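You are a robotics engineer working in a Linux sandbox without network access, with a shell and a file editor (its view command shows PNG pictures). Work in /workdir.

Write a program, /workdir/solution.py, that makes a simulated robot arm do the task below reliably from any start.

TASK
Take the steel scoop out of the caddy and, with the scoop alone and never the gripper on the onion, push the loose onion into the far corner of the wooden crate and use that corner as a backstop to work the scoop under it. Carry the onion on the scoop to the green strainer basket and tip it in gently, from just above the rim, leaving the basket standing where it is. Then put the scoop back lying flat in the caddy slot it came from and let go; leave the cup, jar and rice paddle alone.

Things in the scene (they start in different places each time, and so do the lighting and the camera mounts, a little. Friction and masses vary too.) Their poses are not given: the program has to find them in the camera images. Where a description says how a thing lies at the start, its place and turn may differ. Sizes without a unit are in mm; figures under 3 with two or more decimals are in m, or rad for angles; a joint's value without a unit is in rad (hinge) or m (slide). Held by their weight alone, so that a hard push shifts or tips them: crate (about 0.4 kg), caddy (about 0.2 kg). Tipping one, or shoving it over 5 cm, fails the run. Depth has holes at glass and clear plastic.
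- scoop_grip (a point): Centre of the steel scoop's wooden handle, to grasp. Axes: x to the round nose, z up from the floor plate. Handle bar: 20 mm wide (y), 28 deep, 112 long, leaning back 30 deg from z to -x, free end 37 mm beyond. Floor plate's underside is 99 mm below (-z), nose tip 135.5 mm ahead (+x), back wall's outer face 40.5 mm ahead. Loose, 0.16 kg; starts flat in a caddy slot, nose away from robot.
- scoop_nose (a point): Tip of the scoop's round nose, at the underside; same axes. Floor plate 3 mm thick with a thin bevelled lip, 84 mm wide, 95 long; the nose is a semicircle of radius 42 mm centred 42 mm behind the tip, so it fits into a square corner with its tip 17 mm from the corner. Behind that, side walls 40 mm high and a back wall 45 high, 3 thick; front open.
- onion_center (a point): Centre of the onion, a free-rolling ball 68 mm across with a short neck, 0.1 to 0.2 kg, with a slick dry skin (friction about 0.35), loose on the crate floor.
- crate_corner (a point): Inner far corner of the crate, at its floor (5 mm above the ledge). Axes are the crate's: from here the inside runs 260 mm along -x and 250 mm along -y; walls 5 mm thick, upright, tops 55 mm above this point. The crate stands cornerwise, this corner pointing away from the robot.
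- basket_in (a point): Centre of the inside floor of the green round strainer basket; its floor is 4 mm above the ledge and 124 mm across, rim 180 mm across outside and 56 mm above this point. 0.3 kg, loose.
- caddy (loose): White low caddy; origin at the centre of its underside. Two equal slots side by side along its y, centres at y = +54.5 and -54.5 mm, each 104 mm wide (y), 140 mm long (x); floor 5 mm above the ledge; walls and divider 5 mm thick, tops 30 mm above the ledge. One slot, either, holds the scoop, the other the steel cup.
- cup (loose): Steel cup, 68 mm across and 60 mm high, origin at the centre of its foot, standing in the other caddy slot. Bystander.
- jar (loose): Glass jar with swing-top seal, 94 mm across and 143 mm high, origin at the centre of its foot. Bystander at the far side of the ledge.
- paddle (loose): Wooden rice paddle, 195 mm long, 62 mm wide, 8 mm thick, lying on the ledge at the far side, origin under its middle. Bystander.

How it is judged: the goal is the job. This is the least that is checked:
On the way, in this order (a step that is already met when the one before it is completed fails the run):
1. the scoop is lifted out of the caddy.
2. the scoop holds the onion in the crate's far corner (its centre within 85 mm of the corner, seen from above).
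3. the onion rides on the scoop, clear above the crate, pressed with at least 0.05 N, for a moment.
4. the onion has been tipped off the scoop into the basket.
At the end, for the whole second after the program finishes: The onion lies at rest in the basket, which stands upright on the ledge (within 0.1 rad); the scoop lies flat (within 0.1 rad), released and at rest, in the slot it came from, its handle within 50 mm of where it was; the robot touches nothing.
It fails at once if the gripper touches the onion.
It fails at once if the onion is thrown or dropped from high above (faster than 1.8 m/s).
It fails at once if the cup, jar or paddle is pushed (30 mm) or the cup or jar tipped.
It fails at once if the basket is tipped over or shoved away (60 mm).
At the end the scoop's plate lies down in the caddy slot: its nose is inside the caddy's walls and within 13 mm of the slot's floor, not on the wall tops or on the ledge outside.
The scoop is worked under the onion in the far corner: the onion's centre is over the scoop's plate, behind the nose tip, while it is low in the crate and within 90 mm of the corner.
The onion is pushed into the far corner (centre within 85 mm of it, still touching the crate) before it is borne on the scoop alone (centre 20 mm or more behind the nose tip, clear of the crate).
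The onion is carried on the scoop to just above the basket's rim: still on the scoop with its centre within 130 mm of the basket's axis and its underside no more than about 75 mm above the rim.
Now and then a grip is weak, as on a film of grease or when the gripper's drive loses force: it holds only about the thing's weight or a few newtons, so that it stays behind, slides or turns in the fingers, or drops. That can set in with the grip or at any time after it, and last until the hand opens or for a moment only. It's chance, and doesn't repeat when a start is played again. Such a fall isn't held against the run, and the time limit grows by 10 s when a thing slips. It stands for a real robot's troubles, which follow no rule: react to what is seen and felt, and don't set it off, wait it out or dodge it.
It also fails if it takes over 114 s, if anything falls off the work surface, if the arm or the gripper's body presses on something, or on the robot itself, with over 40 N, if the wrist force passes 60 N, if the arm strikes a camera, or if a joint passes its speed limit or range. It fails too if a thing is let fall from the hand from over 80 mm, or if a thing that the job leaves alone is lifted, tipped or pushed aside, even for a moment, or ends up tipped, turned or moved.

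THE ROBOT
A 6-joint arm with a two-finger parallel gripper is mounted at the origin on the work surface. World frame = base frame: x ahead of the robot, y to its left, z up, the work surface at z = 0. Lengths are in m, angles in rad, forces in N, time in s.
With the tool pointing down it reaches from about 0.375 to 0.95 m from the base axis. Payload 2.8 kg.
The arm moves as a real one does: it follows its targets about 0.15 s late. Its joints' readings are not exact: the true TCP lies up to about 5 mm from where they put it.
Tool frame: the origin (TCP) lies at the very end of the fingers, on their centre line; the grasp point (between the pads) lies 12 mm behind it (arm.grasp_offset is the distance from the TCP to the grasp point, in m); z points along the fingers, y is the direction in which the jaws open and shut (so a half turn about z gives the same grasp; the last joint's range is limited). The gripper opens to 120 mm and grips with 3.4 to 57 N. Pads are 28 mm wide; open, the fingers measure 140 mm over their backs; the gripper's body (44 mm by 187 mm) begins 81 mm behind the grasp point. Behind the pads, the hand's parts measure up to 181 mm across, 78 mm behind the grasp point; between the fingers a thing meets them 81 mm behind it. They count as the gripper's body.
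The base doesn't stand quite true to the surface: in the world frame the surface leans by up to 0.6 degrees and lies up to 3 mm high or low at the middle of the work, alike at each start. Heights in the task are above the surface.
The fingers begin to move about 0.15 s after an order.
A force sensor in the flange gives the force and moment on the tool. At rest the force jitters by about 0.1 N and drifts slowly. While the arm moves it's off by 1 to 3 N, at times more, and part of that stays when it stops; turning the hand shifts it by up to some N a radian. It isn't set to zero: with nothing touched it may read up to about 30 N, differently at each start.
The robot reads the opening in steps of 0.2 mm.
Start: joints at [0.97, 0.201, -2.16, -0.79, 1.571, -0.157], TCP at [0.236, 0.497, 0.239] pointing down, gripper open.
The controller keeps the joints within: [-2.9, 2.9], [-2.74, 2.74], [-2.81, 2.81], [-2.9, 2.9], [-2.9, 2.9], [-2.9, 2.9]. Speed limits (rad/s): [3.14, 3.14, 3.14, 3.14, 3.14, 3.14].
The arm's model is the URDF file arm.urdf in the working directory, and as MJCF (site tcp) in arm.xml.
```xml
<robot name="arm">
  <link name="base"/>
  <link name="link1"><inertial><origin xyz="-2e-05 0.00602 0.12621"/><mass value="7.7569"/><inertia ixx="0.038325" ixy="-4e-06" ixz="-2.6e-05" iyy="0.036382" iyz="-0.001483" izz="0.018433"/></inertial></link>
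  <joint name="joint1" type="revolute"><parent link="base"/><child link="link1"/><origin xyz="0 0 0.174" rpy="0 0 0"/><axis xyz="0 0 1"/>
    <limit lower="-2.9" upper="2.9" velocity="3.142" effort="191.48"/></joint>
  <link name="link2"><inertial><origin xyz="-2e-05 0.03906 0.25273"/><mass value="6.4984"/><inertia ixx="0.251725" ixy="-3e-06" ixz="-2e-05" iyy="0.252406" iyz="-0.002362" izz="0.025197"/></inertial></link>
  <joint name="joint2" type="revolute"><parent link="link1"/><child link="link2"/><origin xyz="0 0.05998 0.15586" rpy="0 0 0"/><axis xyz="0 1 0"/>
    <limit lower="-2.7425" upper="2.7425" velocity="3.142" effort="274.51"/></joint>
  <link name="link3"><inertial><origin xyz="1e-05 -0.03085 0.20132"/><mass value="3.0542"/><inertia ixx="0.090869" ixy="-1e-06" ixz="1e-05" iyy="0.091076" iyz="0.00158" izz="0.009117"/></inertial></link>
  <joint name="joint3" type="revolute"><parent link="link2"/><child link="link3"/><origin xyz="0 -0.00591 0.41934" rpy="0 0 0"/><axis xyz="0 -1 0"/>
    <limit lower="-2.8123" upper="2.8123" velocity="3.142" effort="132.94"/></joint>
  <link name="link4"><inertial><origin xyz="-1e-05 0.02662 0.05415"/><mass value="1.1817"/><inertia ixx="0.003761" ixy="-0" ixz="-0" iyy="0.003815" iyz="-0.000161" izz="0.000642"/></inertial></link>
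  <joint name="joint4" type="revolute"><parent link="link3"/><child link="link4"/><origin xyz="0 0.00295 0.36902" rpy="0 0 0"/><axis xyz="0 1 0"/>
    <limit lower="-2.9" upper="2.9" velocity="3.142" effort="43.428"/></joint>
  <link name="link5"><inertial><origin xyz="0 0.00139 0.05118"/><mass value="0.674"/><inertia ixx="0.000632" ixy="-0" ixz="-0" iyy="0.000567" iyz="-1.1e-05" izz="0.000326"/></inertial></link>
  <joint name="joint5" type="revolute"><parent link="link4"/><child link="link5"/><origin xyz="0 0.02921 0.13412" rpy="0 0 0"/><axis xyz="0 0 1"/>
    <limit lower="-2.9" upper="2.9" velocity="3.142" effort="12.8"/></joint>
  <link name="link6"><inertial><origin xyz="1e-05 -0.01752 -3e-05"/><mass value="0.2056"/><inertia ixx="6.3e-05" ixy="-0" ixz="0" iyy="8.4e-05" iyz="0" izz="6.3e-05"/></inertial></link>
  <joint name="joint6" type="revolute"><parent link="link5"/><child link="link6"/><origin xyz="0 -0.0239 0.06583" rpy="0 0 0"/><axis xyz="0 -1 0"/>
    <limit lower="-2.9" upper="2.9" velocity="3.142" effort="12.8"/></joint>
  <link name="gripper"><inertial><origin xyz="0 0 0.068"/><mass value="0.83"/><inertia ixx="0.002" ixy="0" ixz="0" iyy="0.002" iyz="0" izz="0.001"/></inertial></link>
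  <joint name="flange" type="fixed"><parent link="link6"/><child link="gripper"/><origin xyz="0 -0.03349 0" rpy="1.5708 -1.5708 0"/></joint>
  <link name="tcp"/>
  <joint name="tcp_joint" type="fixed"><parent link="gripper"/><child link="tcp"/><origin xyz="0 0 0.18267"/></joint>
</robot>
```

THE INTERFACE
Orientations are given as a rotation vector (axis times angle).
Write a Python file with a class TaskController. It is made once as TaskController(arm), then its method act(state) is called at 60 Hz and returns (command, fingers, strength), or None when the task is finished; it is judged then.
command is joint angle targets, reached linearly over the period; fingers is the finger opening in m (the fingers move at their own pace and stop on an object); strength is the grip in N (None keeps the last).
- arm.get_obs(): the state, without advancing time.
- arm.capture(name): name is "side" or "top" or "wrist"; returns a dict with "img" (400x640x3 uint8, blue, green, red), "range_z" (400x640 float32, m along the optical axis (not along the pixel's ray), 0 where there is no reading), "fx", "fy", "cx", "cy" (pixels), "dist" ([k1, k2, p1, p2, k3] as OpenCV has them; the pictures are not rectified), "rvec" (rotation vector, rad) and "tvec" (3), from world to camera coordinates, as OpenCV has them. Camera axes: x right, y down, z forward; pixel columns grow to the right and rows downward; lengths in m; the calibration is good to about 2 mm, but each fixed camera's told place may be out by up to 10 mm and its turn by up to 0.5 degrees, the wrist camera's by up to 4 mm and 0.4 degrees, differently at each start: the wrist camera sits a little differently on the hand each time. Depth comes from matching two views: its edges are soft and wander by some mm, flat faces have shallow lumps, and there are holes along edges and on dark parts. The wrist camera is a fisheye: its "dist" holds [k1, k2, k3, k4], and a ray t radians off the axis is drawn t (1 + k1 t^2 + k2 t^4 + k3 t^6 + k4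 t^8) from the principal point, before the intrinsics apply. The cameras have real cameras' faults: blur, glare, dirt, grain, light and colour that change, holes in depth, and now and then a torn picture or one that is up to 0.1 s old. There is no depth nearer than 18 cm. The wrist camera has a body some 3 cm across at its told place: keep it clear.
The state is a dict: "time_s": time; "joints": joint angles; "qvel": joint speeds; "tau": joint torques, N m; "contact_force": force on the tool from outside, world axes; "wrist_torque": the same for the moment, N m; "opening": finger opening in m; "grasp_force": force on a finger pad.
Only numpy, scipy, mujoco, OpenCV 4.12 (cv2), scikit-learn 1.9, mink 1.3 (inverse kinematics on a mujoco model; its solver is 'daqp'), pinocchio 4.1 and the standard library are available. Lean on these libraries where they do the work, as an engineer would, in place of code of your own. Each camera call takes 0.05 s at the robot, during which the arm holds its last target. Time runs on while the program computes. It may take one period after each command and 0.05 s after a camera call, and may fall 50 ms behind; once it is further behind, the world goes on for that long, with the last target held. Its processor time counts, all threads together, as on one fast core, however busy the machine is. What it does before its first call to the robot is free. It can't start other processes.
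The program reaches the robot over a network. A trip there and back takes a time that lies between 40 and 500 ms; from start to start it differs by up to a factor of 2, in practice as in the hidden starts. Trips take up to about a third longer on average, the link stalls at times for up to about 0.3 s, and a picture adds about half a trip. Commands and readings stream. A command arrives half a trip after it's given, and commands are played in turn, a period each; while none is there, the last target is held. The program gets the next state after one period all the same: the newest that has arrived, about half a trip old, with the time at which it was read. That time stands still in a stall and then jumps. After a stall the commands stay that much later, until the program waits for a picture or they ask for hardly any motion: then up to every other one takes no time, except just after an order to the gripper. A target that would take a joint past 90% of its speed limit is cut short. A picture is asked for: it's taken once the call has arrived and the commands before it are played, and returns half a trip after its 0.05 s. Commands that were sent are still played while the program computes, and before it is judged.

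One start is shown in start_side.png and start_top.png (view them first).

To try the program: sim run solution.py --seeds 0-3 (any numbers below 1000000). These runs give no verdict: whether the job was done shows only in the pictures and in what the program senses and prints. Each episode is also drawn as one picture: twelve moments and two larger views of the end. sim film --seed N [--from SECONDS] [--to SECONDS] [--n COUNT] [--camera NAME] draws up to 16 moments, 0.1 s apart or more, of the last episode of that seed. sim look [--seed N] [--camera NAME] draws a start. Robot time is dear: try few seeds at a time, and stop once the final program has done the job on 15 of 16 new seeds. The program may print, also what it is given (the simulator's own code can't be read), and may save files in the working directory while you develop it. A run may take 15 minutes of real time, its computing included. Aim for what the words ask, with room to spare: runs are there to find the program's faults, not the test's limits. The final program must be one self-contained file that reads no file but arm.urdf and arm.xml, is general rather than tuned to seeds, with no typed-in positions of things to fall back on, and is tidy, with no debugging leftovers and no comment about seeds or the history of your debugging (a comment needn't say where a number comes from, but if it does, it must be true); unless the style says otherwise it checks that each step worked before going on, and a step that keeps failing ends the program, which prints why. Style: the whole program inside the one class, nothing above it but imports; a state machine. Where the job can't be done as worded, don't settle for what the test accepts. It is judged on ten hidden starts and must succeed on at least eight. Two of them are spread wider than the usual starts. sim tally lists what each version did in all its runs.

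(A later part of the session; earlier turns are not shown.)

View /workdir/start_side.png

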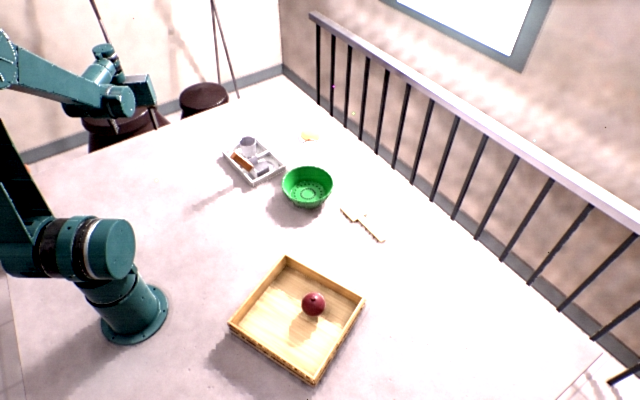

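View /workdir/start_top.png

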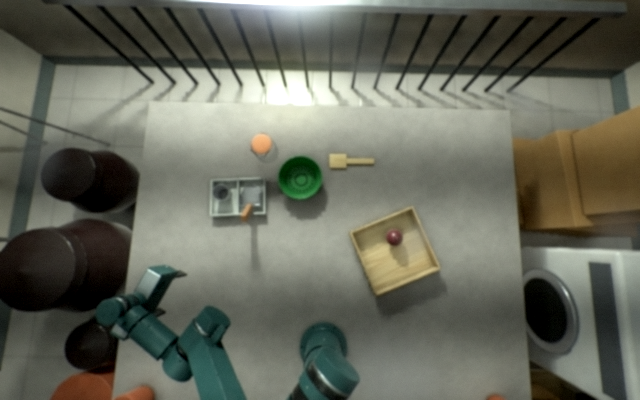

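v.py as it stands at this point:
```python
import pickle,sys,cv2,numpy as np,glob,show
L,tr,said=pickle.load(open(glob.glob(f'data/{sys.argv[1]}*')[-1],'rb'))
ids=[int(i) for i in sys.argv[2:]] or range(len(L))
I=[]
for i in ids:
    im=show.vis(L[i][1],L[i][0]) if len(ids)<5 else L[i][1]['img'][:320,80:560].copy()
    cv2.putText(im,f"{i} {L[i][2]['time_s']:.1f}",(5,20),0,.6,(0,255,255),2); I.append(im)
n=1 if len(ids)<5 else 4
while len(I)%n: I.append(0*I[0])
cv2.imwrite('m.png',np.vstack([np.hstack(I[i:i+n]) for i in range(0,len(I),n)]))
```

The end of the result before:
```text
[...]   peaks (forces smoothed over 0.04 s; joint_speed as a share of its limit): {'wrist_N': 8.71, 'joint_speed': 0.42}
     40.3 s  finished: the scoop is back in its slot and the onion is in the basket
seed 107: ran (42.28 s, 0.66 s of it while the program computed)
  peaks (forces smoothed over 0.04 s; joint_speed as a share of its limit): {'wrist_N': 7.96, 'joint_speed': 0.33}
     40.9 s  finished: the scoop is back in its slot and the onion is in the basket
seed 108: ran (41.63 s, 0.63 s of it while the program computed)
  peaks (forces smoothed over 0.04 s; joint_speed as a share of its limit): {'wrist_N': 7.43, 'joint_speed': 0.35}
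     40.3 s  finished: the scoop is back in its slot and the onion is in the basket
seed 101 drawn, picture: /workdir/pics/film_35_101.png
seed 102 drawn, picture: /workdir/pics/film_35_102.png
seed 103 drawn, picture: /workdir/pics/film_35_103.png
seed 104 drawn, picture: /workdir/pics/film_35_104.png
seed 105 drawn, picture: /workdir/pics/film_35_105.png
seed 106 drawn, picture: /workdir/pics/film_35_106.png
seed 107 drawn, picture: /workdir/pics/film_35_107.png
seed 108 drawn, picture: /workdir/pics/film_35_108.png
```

```bash
cd /workdir; sim run solution.py --seeds 109-116 > r2.txt; grep -E "seed|peaks|trouble|finished|giving|rror|find_|recover" r2.txt; cat > ends.py <<'E'
import cv2,numpy as np,glob,sys
T=[]
for s in range(int(sys.argv[1]),int(sys.argv[2])+1):
    im=cv2.imread(sorted(glob.glob(f'pics/film_*_{s}.png'))[-1])
    t=np.hstack([cv2.resize(im[40:225,60:280],(300,252)),im[765:1017,160:480],im[800:1052,720:1060]]); cv2.putText(t,str(s),(5,20),0,.7,(0,255,255),2); T.append(t)
cv2.imwrite(sys.argv[3],np.vstack([np.hstack(T[i:i+2]) for i in range(0,len(T),2)]))
E
python ends.py 101 108 m.png; python ends.py 109 116 m1.png
```

View /workdir/m.png

View /workdir/m1.png

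```text
seed 109: ran (42.24 s, 0.65 s of it while the program computed)
  peaks (forces smoothed over 0.04 s; joint_speed as a share of its limit): {'wrist_N': 7.68, 'joint_speed': 0.34}
     40.8 s  finished: the scoop is back in its slot and the onion is in the basket
seed 110: ran (40.83 s, 0.62 s of it while the program computed)
  peaks (forces smoothed over 0.04 s; joint_speed as a share of its limit): {'wrist_N': 7.2, 'joint_speed': 0.33}
     39.4 s  finished: the scoop is back in its slot and the onion is in the basket
seed 111: ran (40.43 s, 0.61 s of it while the program computed)
  peaks (forces smoothed over 0.04 s; joint_speed as a share of its limit): {'wrist_N': 6.21, 'joint_speed': 0.32}
     39.0 s  finished: the scoop is back in its slot and the onion is in the basket
seed 112: ran (40.59 s, 0.71 s of it while the program computed)
  peaks (forces smoothed over 0.04 s; joint_speed as a share of its limit): {'wrist_N': 9.07, 'joint_speed': 0.37}
     39.2 s  finished: the scoop is back in its slot and the onion is in the basket
seed 113: ran (40.64 s, 0.6 s of it while the program computed)
  peaks (forces smoothed over 0.04 s; joint_speed as a share of its limit): {'wrist_N': 7.08, 'joint_speed': 0.32}
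     39.3 s  finished: the scoop is back in its slot and the onion is in the basket
seed 114: ran (40.89 s, 0.59 s of it while the program computed)
  peaks (forces smoothed over 0.04 s; joint_speed as a share of its limit): {'wrist_N': 7.86, 'joint_speed': 0.38}
     39.5 s  finished: the scoop is back in its slot and the onion is in the basket
seed 115: ran (42.63 s, 0.67 s of it while the program computed)
  peaks (forces smoothed over 0.04 s; joint_speed as a share of its limit): {'wrist_N': 6.21, 'joint_speed': 0.42}
     41.2 s  finished: the scoop is back in its slot and the onion is in the basket
seed 116: ran (40.48 s, 0.59 s of it while the program computed)
  peaks (forces smoothed over 0.04 s; joint_speed as a share of its limit): {'wrist_N': 5.74, 'joint_speed': 0.38}
     39.1 s  finished: the scoop is back in its slot and the onion is in the basket
seed 109 drawn, picture: /workdir/pics/film_43_109.png
seed 110 drawn, picture: /workdir/pics/film_43_110.png
seed 111 drawn, picture: /workdir/pics/film_43_111.png
seed 112 drawn, picture: /workdir/pics/film_43_112.png
seed 113 drawn, picture: /workdir/pics/film_43_113.png
seed 114 drawn, picture: /workdir/pics/film_43_114.png
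seed 115 drawn, picture: /workdir/pics/film_43_115.png
seed 116 drawn, picture: /workdir/pics/film_43_116.png
```

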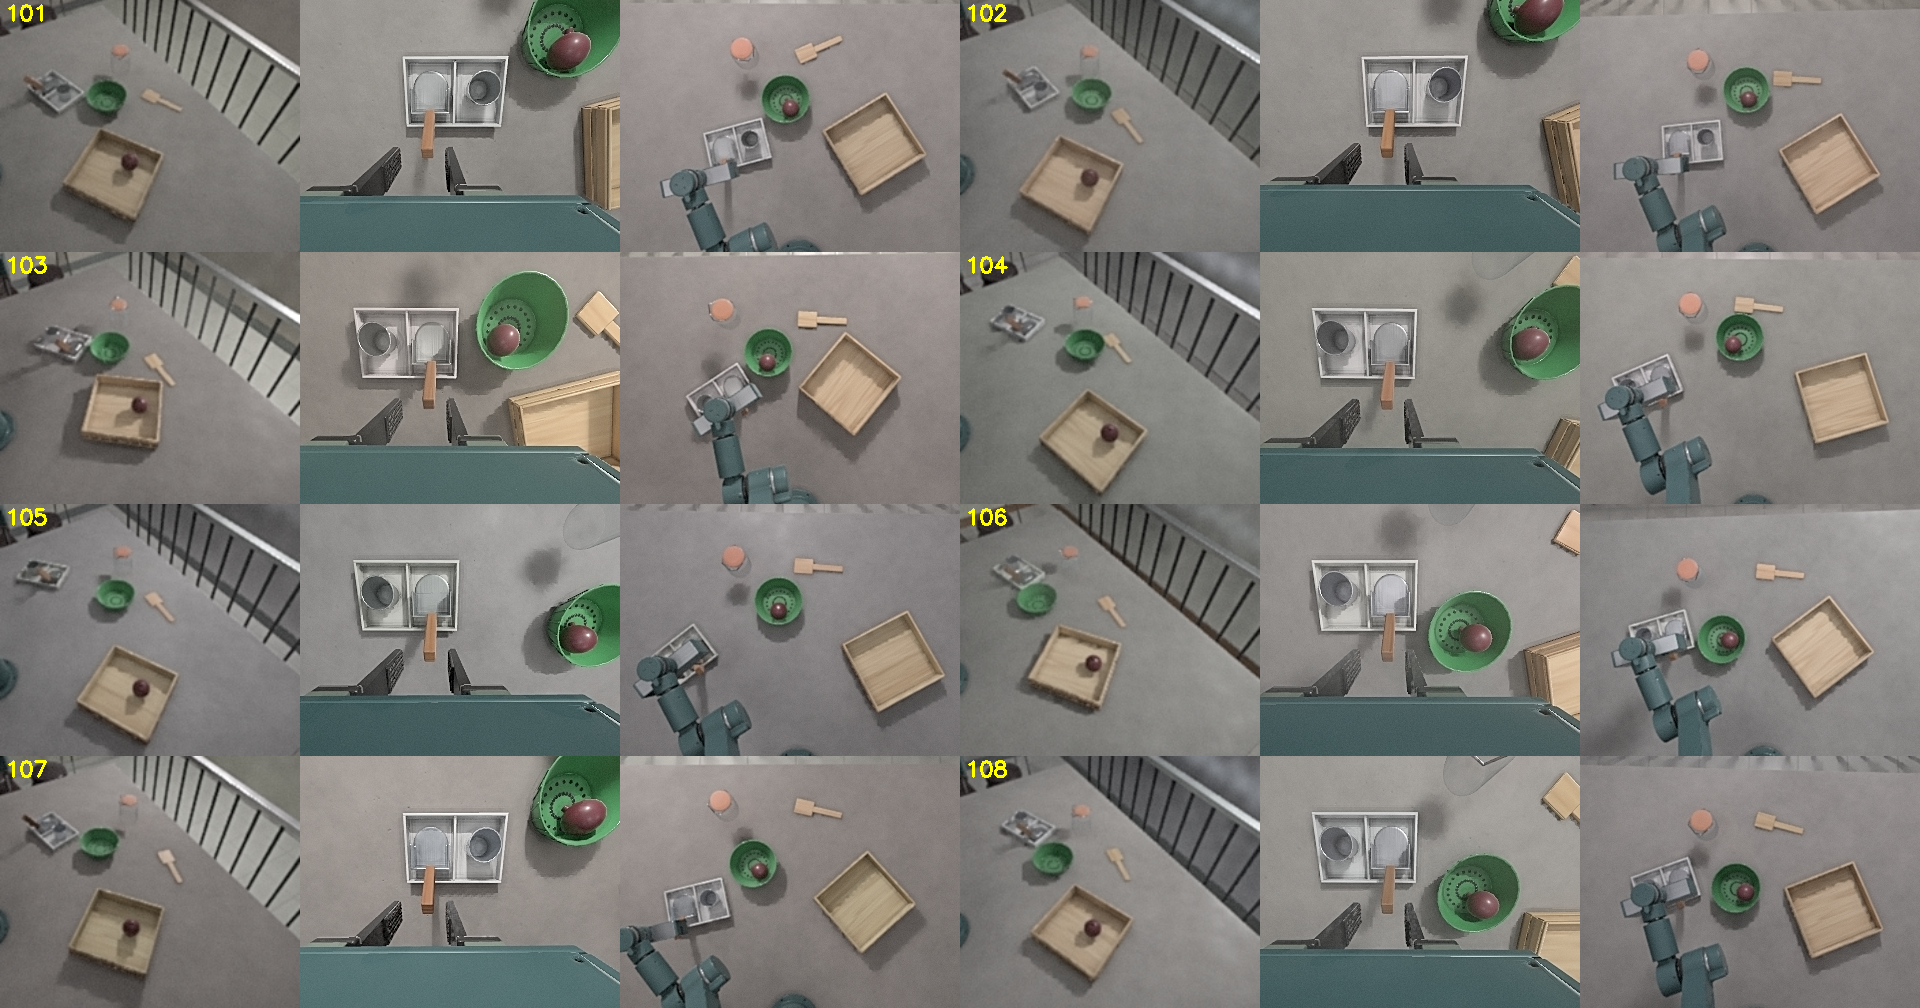

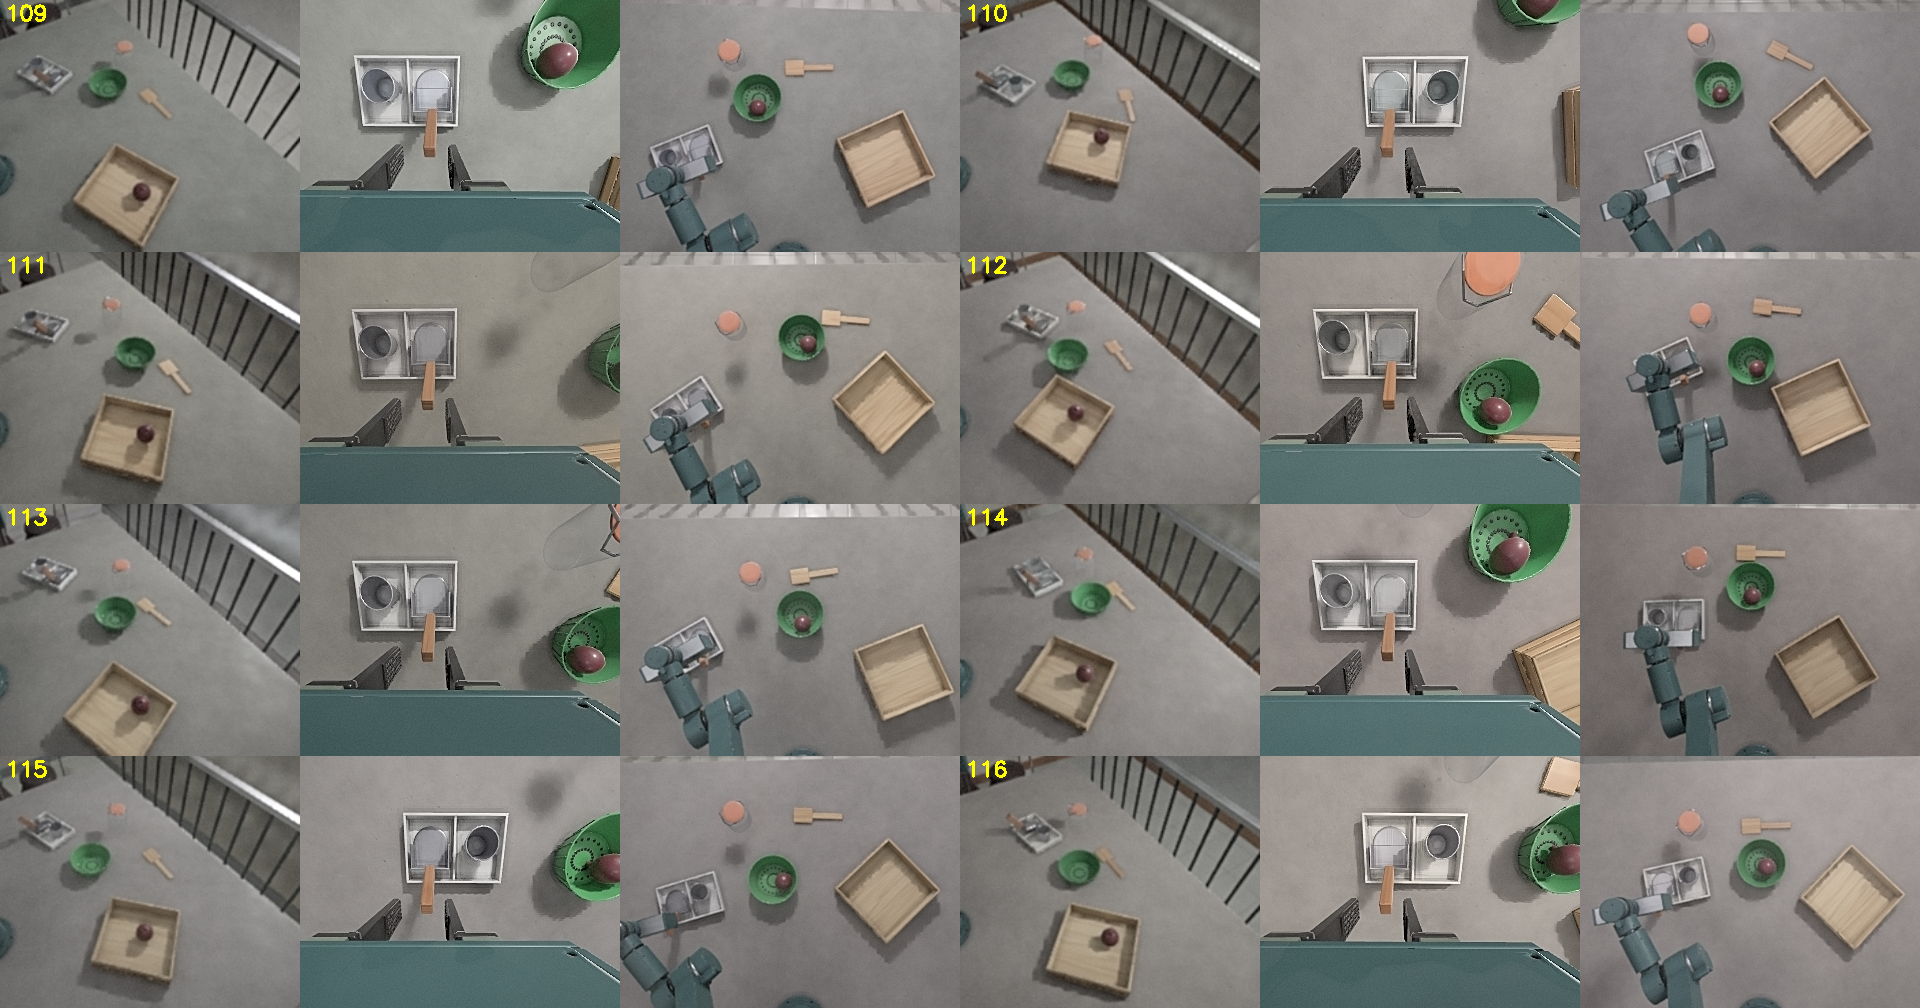

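```bash
cd /workdir; python - <<'E'
import cv2,numpy as np,glob
T=[]
for s in range(101,117):
    im=cv2.imread(sorted(glob.glob(f'pics/film_*_{s}.png'))[-1]); a=cv2.cvtColor(im[0:225,0:300],6); b=cv2.cvtColor(im[450:675,900:1200],6)
    t=cv2.resize(np.dstack([b,b,a])[50:225,60:260],(480,420),interpolation=cv2.INTER_CUBIC); cv2.putText(t,str(s),(400,25),0,.7,(0,255,255),2); T.append(t)
cv2.imwrite('m.png',np.vstack([np.hstack(T[i:i+4]) for i in range(0,16,4)]))
E
sim tally | tail -30; grep -c "  scoop_up" r1.txt r2.txt; grep -nE "DBG|seed|open\(" solution.py; md5sum solution.py
```

View /workdir/m.png

```text
versions 1-5: 10 runs
version 6, dev.py: 4 runs, on seeds 3,8-10; peak wrist force 7 N, highest fall 83 mm, largest shift of a thing to be left alone 6 mm
version 7, dev.py: 4 runs, on seeds 11-14; peak wrist force 17 N, highest fall 80 mm, largest shift of a thing to be left alone 7 mm
version 8, fa.py: 1 runs, on seeds 14; peak wrist force 8 N, highest fall 73 mm, largest shift of a thing to be left alone 5 mm
version 9, fb.py: 1 runs, on seeds 15; peak wrist force 7 N, highest fall 82 mm, largest shift of a thing to be left alone 7 mm
version 10, fc.py: 1 runs, on seeds 16; peak wrist force 6 N, highest fall 74 mm, largest shift of a thing to be left alone 10 mm
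version 11, fa.py: 1 runs, on seeds 17; peak wrist force 9 N, highest fall 82 mm, largest shift of a thing to be left alone 9 mm
version 12, fb.py: 1 runs, on seeds 18; peak wrist force 9 N, highest fall 104 mm, largest shift of a thing to be left alone 12 mm
version 13, fa.py: 1 runs, on seeds 18; peak wrist force 8 N, highest fall 48 mm, largest shift of a thing to be left alone 14 mm
version 14, fb.py: 1 runs, on seeds 19; peak wrist force 6 N, highest fall 55 mm, largest shift of a thing to be left alone 4 mm
version 15, fc.py: 1 runs, on seeds 20; peak wrist force 8 N, highest fall 81 mm, largest shift of a thing to be left alone 12 mm
version 16, fd.py: 1 runs, on seeds 21; peak wrist force 9 N, highest fall 54 mm, largest shift of a thing to be left alone 6 mm
version 17, solution.py as it stands: 16 runs, on seeds 101-116; peak wrist force 9 N, highest fall 91 mm, largest shift of a thing to be left alone 13 mm
r1.txt:8
r2.txt:8
565:        seed = self.posture.copy()
566:        seed[0] = self.bearing(tool)
567:        twist = seed[0] - self.yaw_of(tool @ self.TOOL_DOWN)
568:        seed[5] = np.clip(np.arctan2(np.sin(twist), np.cos(twist)), -2.8, 2.8)
569:        q, error = self.ik(tool, seed)
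c1aae5e6c2796b55606d5bc198568e4d  solution.py
```

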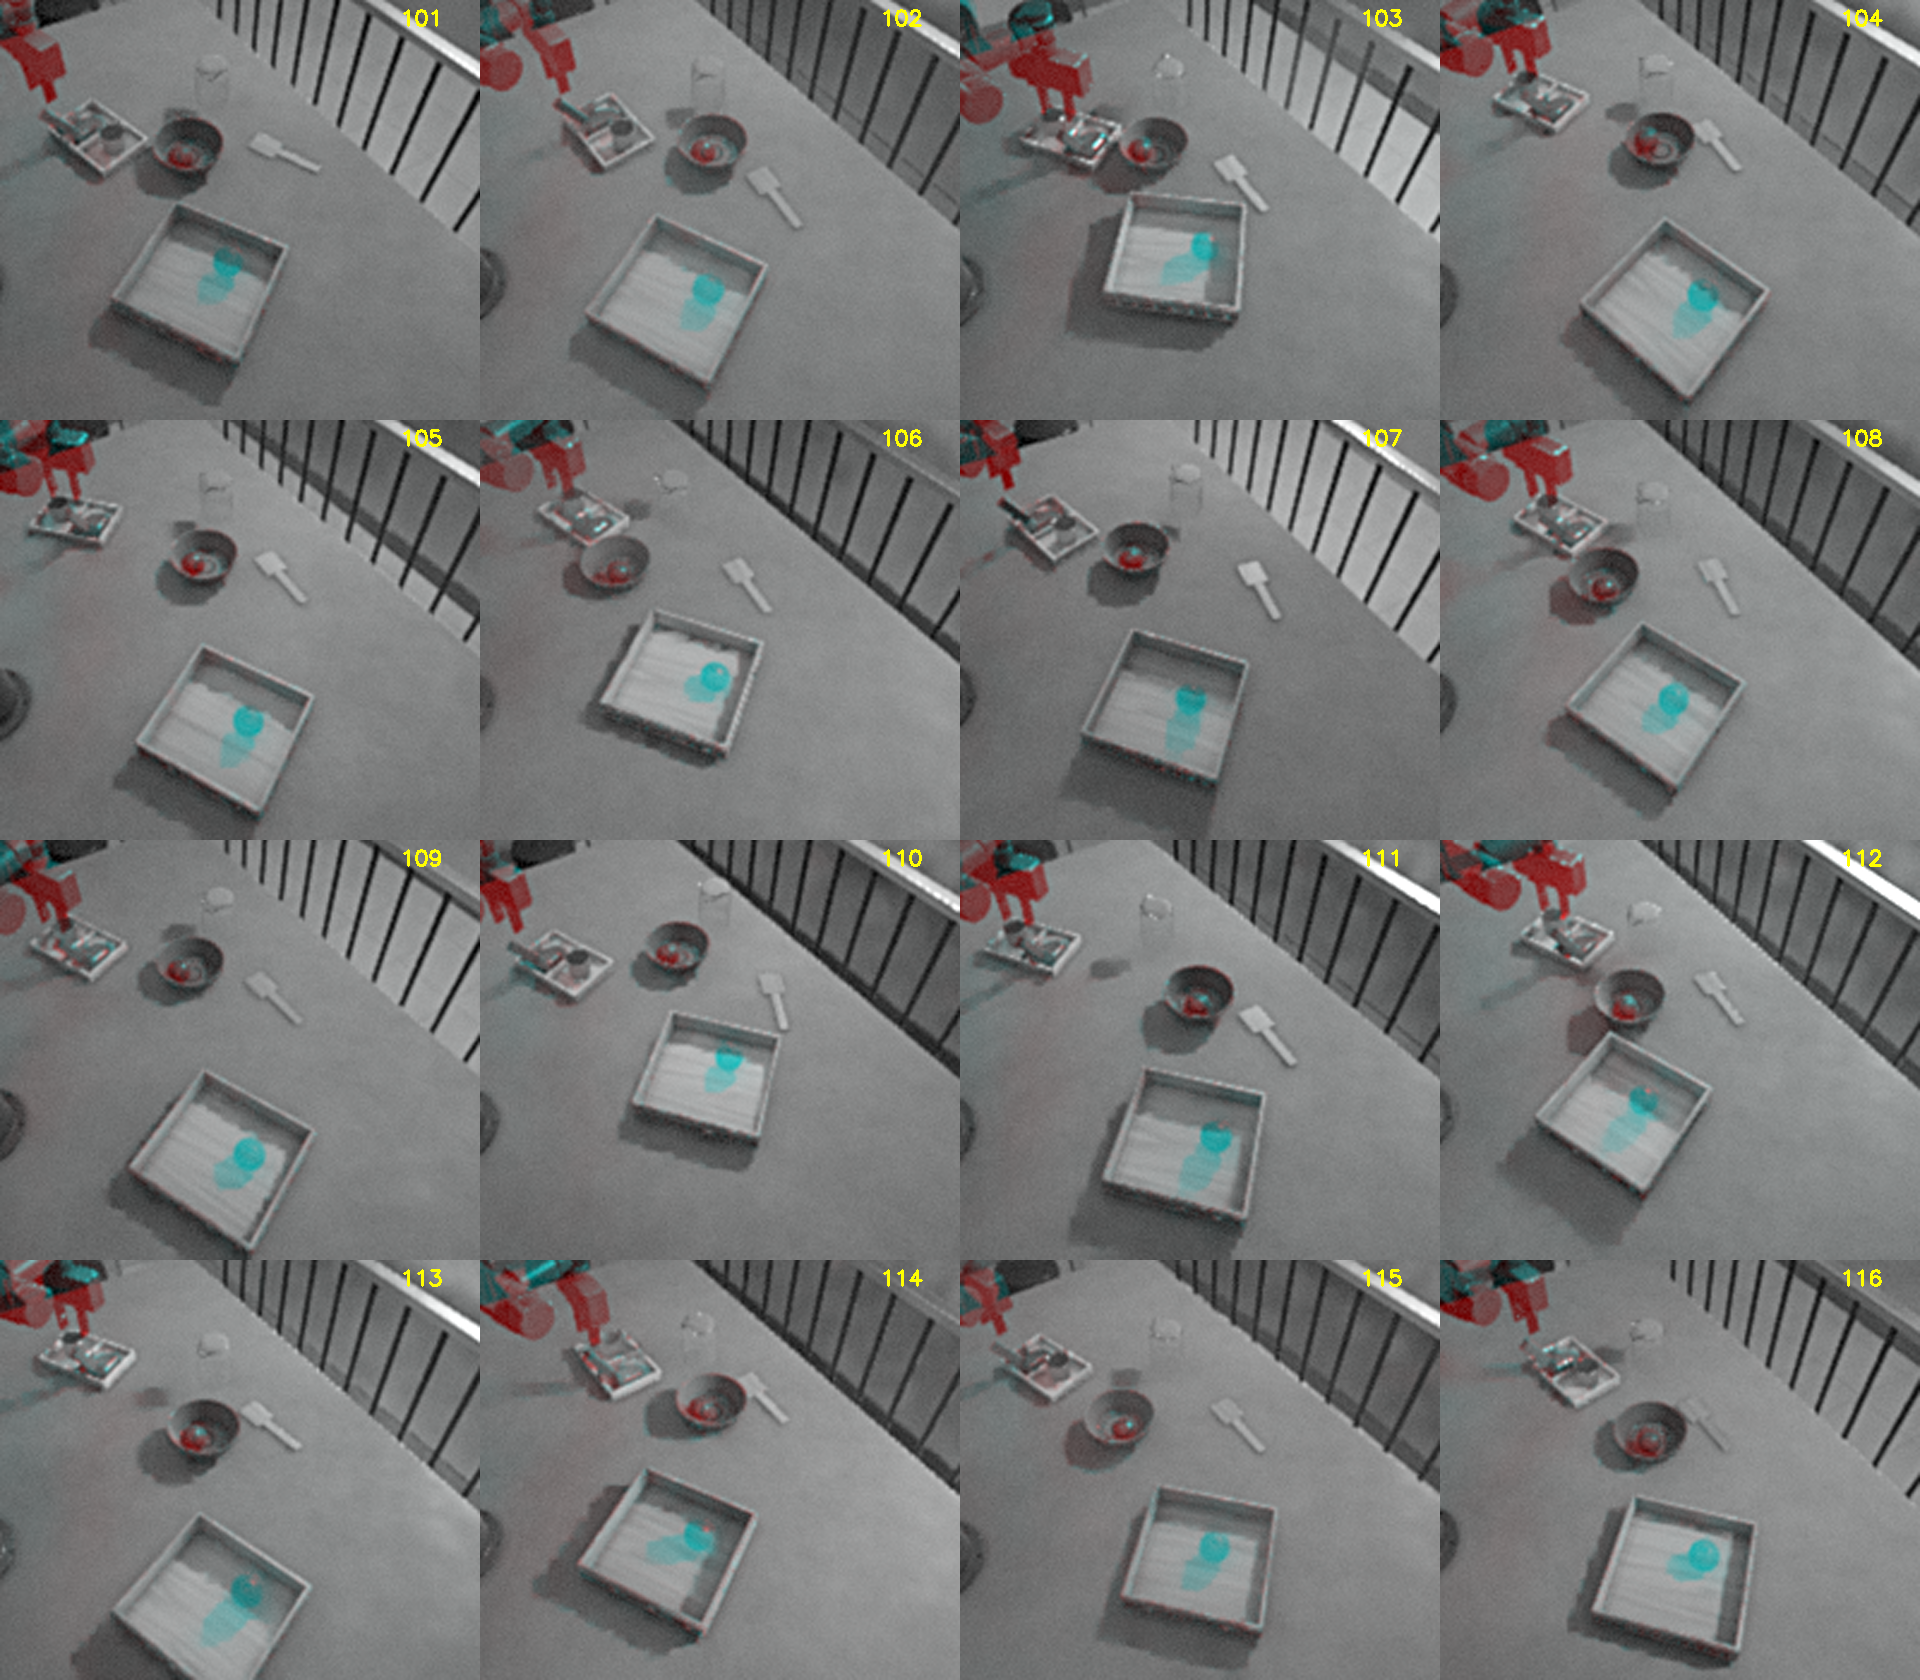

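```bash
cd /workdir; sim tally | head -5; sim tally dev.py | head -12; sim tally solution.py; for f in fa fb fc fd; do echo $f; grep -E "DBG (basket|crate|caddy)" $f.txt | awk '{$2="";$3="";print}' ; done; python v.py 0cb55d28_19931 9 10; sim film --seed 111 --from 26.5 --to 30 --n 16 --camera wrist; grep -A16 "seed 111: " r2.txt | grep -E "tip|to_caddy"
```

View /workdir/m.png

```text
versions 1-5: 10 runs
version 6, dev.py: 4 runs, on seeds 3,8-10; peak wrist force 7 N, highest fall 83 mm, largest shift of a thing to be left alone 6 mm
version 7, dev.py: 4 runs, on seeds 11-14; peak wrist force 17 N, highest fall 80 mm, largest shift of a thing to be left alone 7 mm
version 8, fa.py: 1 runs, on seeds 14; peak wrist force 8 N, highest fall 73 mm, largest shift of a thing to be left alone 5 mm
version 9, fb.py: 1 runs, on seeds 15; peak wrist force 7 N, highest fall 82 mm, largest shift of a thing to be left alone 7 mm
versions 1-5: 10 runs
version 6, dev.py: 4 runs, on seeds 3,8-10; peak wrist force 7 N, highest fall 83 mm, largest shift of a thing to be left alone 6 mm
version 7, dev.py as it stands: 4 runs, on seeds 11-14; peak wrist force 17 N, highest fall 80 mm, largest shift of a thing to be left alone 7 mm
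version 8, fa.py: 1 runs, on seeds 14; peak wrist force 8 N, highest fall 73 mm, largest shift of a thing to be left alone 5 mm
version 9, fb.py: 1 runs, on seeds 15; peak wrist force 7 N, highest fall 82 mm, largest shift of a thing to be left alone 7 mm
version 10, fc.py: 1 runs, on seeds 16; peak wrist force 6 N, highest fall 74 mm, largest shift of a thing to be left alone 10 mm
version 11, fa.py: 1 runs, on seeds 17; peak wrist force 9 N, highest fall 82 mm, largest shift of a thing to be left alone 9 mm
version 12, fb.py: 1 runs, on seeds 18; peak wrist force 9 N, highest fall 104 mm, largest shift of a thing to be left alone 12 mm
version 13, fa.py: 1 runs, on seeds 18; peak wrist force 8 N, highest fall 48 mm, largest shift of a thing to be left alone 14 mm
version 14, fb.py: 1 runs, on seeds 19; peak wrist force 6 N, highest fall 55 mm, largest shift of a thing to be left alone 4 mm
version 15, fc.py: 1 runs, on seeds 20; peak wrist force 8 N, highest fall 81 mm, largest shift of a thing to be left alone 12 mm
version 16, fd.py: 1 runs, on seeds 21; peak wrist force 9 N, highest fall 54 mm, largest shift of a thing to be left alone 6 mm
versions 1-5: 10 runs
version 6, dev.py: 4 runs, on seeds 3,8-10; peak wrist force 7 N, highest fall 83 mm, largest shift of a thing to be left alone 6 mm
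version 7, dev.py: 4 runs, on seeds 11-14; peak wrist force 17 N, highest fall 80 mm, largest shift of a thing to be left alone 7 mm
version 8, fa.py: 1 runs, on seeds 14; peak wrist force 8 N, highest fall 73 mm, largest shift of a thing to be left alone 5 mm
version 9, fb.py: 1 runs, on seeds 15; peak wrist force 7 N, highest fall 82 mm, largest shift of a thing to be left alone 7 mm
version 10, fc.py: 1 runs, on seeds 16; peak wrist force 6 N, highest fall 74 mm, largest shift of a thing to be left alone 10 mm
version 11, fa.py: 1 runs, on seeds 17; peak wrist force 9 N, highest fall 82 mm, largest shift of a thing to be left alone 9 mm
version 12, fb.py: 1 runs, on seeds 18; peak wrist force 9 N, highest fall 104 mm, largest shift of a thing to be left alone 12 mm
version 13, fa.py: 1 runs, on seeds 18; peak wrist force 8 N, highest fall 48 mm, largest shift of a thing to be left alone 14 mm
version 14, fb.py: 1 runs, on seeds 19; peak wrist force 6 N, highest fall 55 mm, largest shift of a thing to be left alone 4 mm
version 15, fc.py: 1 runs, on seeds 20; peak wrist force 8 N, highest fall 81 mm, largest shift of a thing to be left alone 12 mm
version 16, fd.py: 1 runs, on seeds 21; peak wrist force 9 N, highest fall 54 mm, largest shift of a thing to be left alone 6 mm
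version 17, solution.py as it stands: 16 runs, on seeds 101-116; peak wrist force 9 N, highest fall 91 mm, largest shift of a thing to be left alone 13 mm
fa
2.3   caddy 0.36 [-0.0132 -0.0061 -0.002 ]
9.0   crate 0.44 [-0.0086 -0.0081 -0.0007]
11.3   crate 0.48 [-0.001 0.0002 0.0009]
13.6   crate 0.53 [ 0.0001 0.0005 -0.0005]
15.3   crate 0.48 [0.0001 0.0003 0.0001]
19.7   crate 0.41 [ 0. -0. -0.0003]
26.1   basket 0.40 [-0.0062 0. 0.0028]
30.9   basket 0.36 [0.0042 0.0016 0. ]
33.4   caddy 0.23 [ 0.0002 -0.0005 0.0003]
fb
2.2   caddy 0.35 [-0.0167 -0.0089 -0.0054]
20.1   crate 0.43 [-0.0109 -0.009 -0.0007]
22.4   crate 0.42 [-0.0021 0.0009 0.0008]
24.7   crate 0.46 [ 0.0008 0.0005 -0.0005]
26.7   crate 0.49 [ 0.0001 -0.0001 -0.0005]
31.0   crate 0.40 [0.0011 0. 0. ]
38.2   basket 0.43 [0.0031 0.0001 0.0022]
43.0   basket 0.37 [0.0019 0.003 0. ]
46.0   caddy 0.23 [ 0.0002 -0.0011 0.0005]
fc
2.3   caddy 0.35 [-0.0096 0.0095 -0.001 ]
8.9   crate 0.45 [ 0.0012 0.0157 -0.0006]
11.1   crate 0.41 [ 0.0001 -0.0009 -0. ]
24.5   crate 0.45 [ 0.0003 -0.0003 -0.0005]
26.8   crate 0.48 [ 0. -0.0002 -0. ]
29.0   crate 0.50 [-0.0001 -0.0001 -0.0002]
33.2   crate 0.41 [ 0.0005 0.0004 -0.0002]
38.4   basket 0.40 [-0.0005 0.0002 0. ]
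43.0   basket 0.38 [0.0016 0.0002 0. ]
45.5   caddy 0.20 [-0.0053 -0.0009 -0.0038]
fd
2.2   caddy 0.34 [-0.0175 -0.0075 -0.0036]
9.0   crate 0.47 [-0.0065 -0.0133 -0.0006]
11.2   crate 0.45 [-0.0012 0.0011 0.0008]
13.4   crate 0.48 [ 0.0005 0.0002 -0.0004]
15.0   crate 0.49 [-0.0001 -0.0001 -0.0001]
19.1   crate 0.37 [ 0.0003 -0.0005 0.0002]
25.2   basket 0.42 [-0.0083 -0.0047 -0.0003]
30.0   basket 0.38 [0.002 0.0001 0. ]
picture: /workdir/pics/part_3_111.png
     25.9 s  tip
     30.9 s  to_caddy
```

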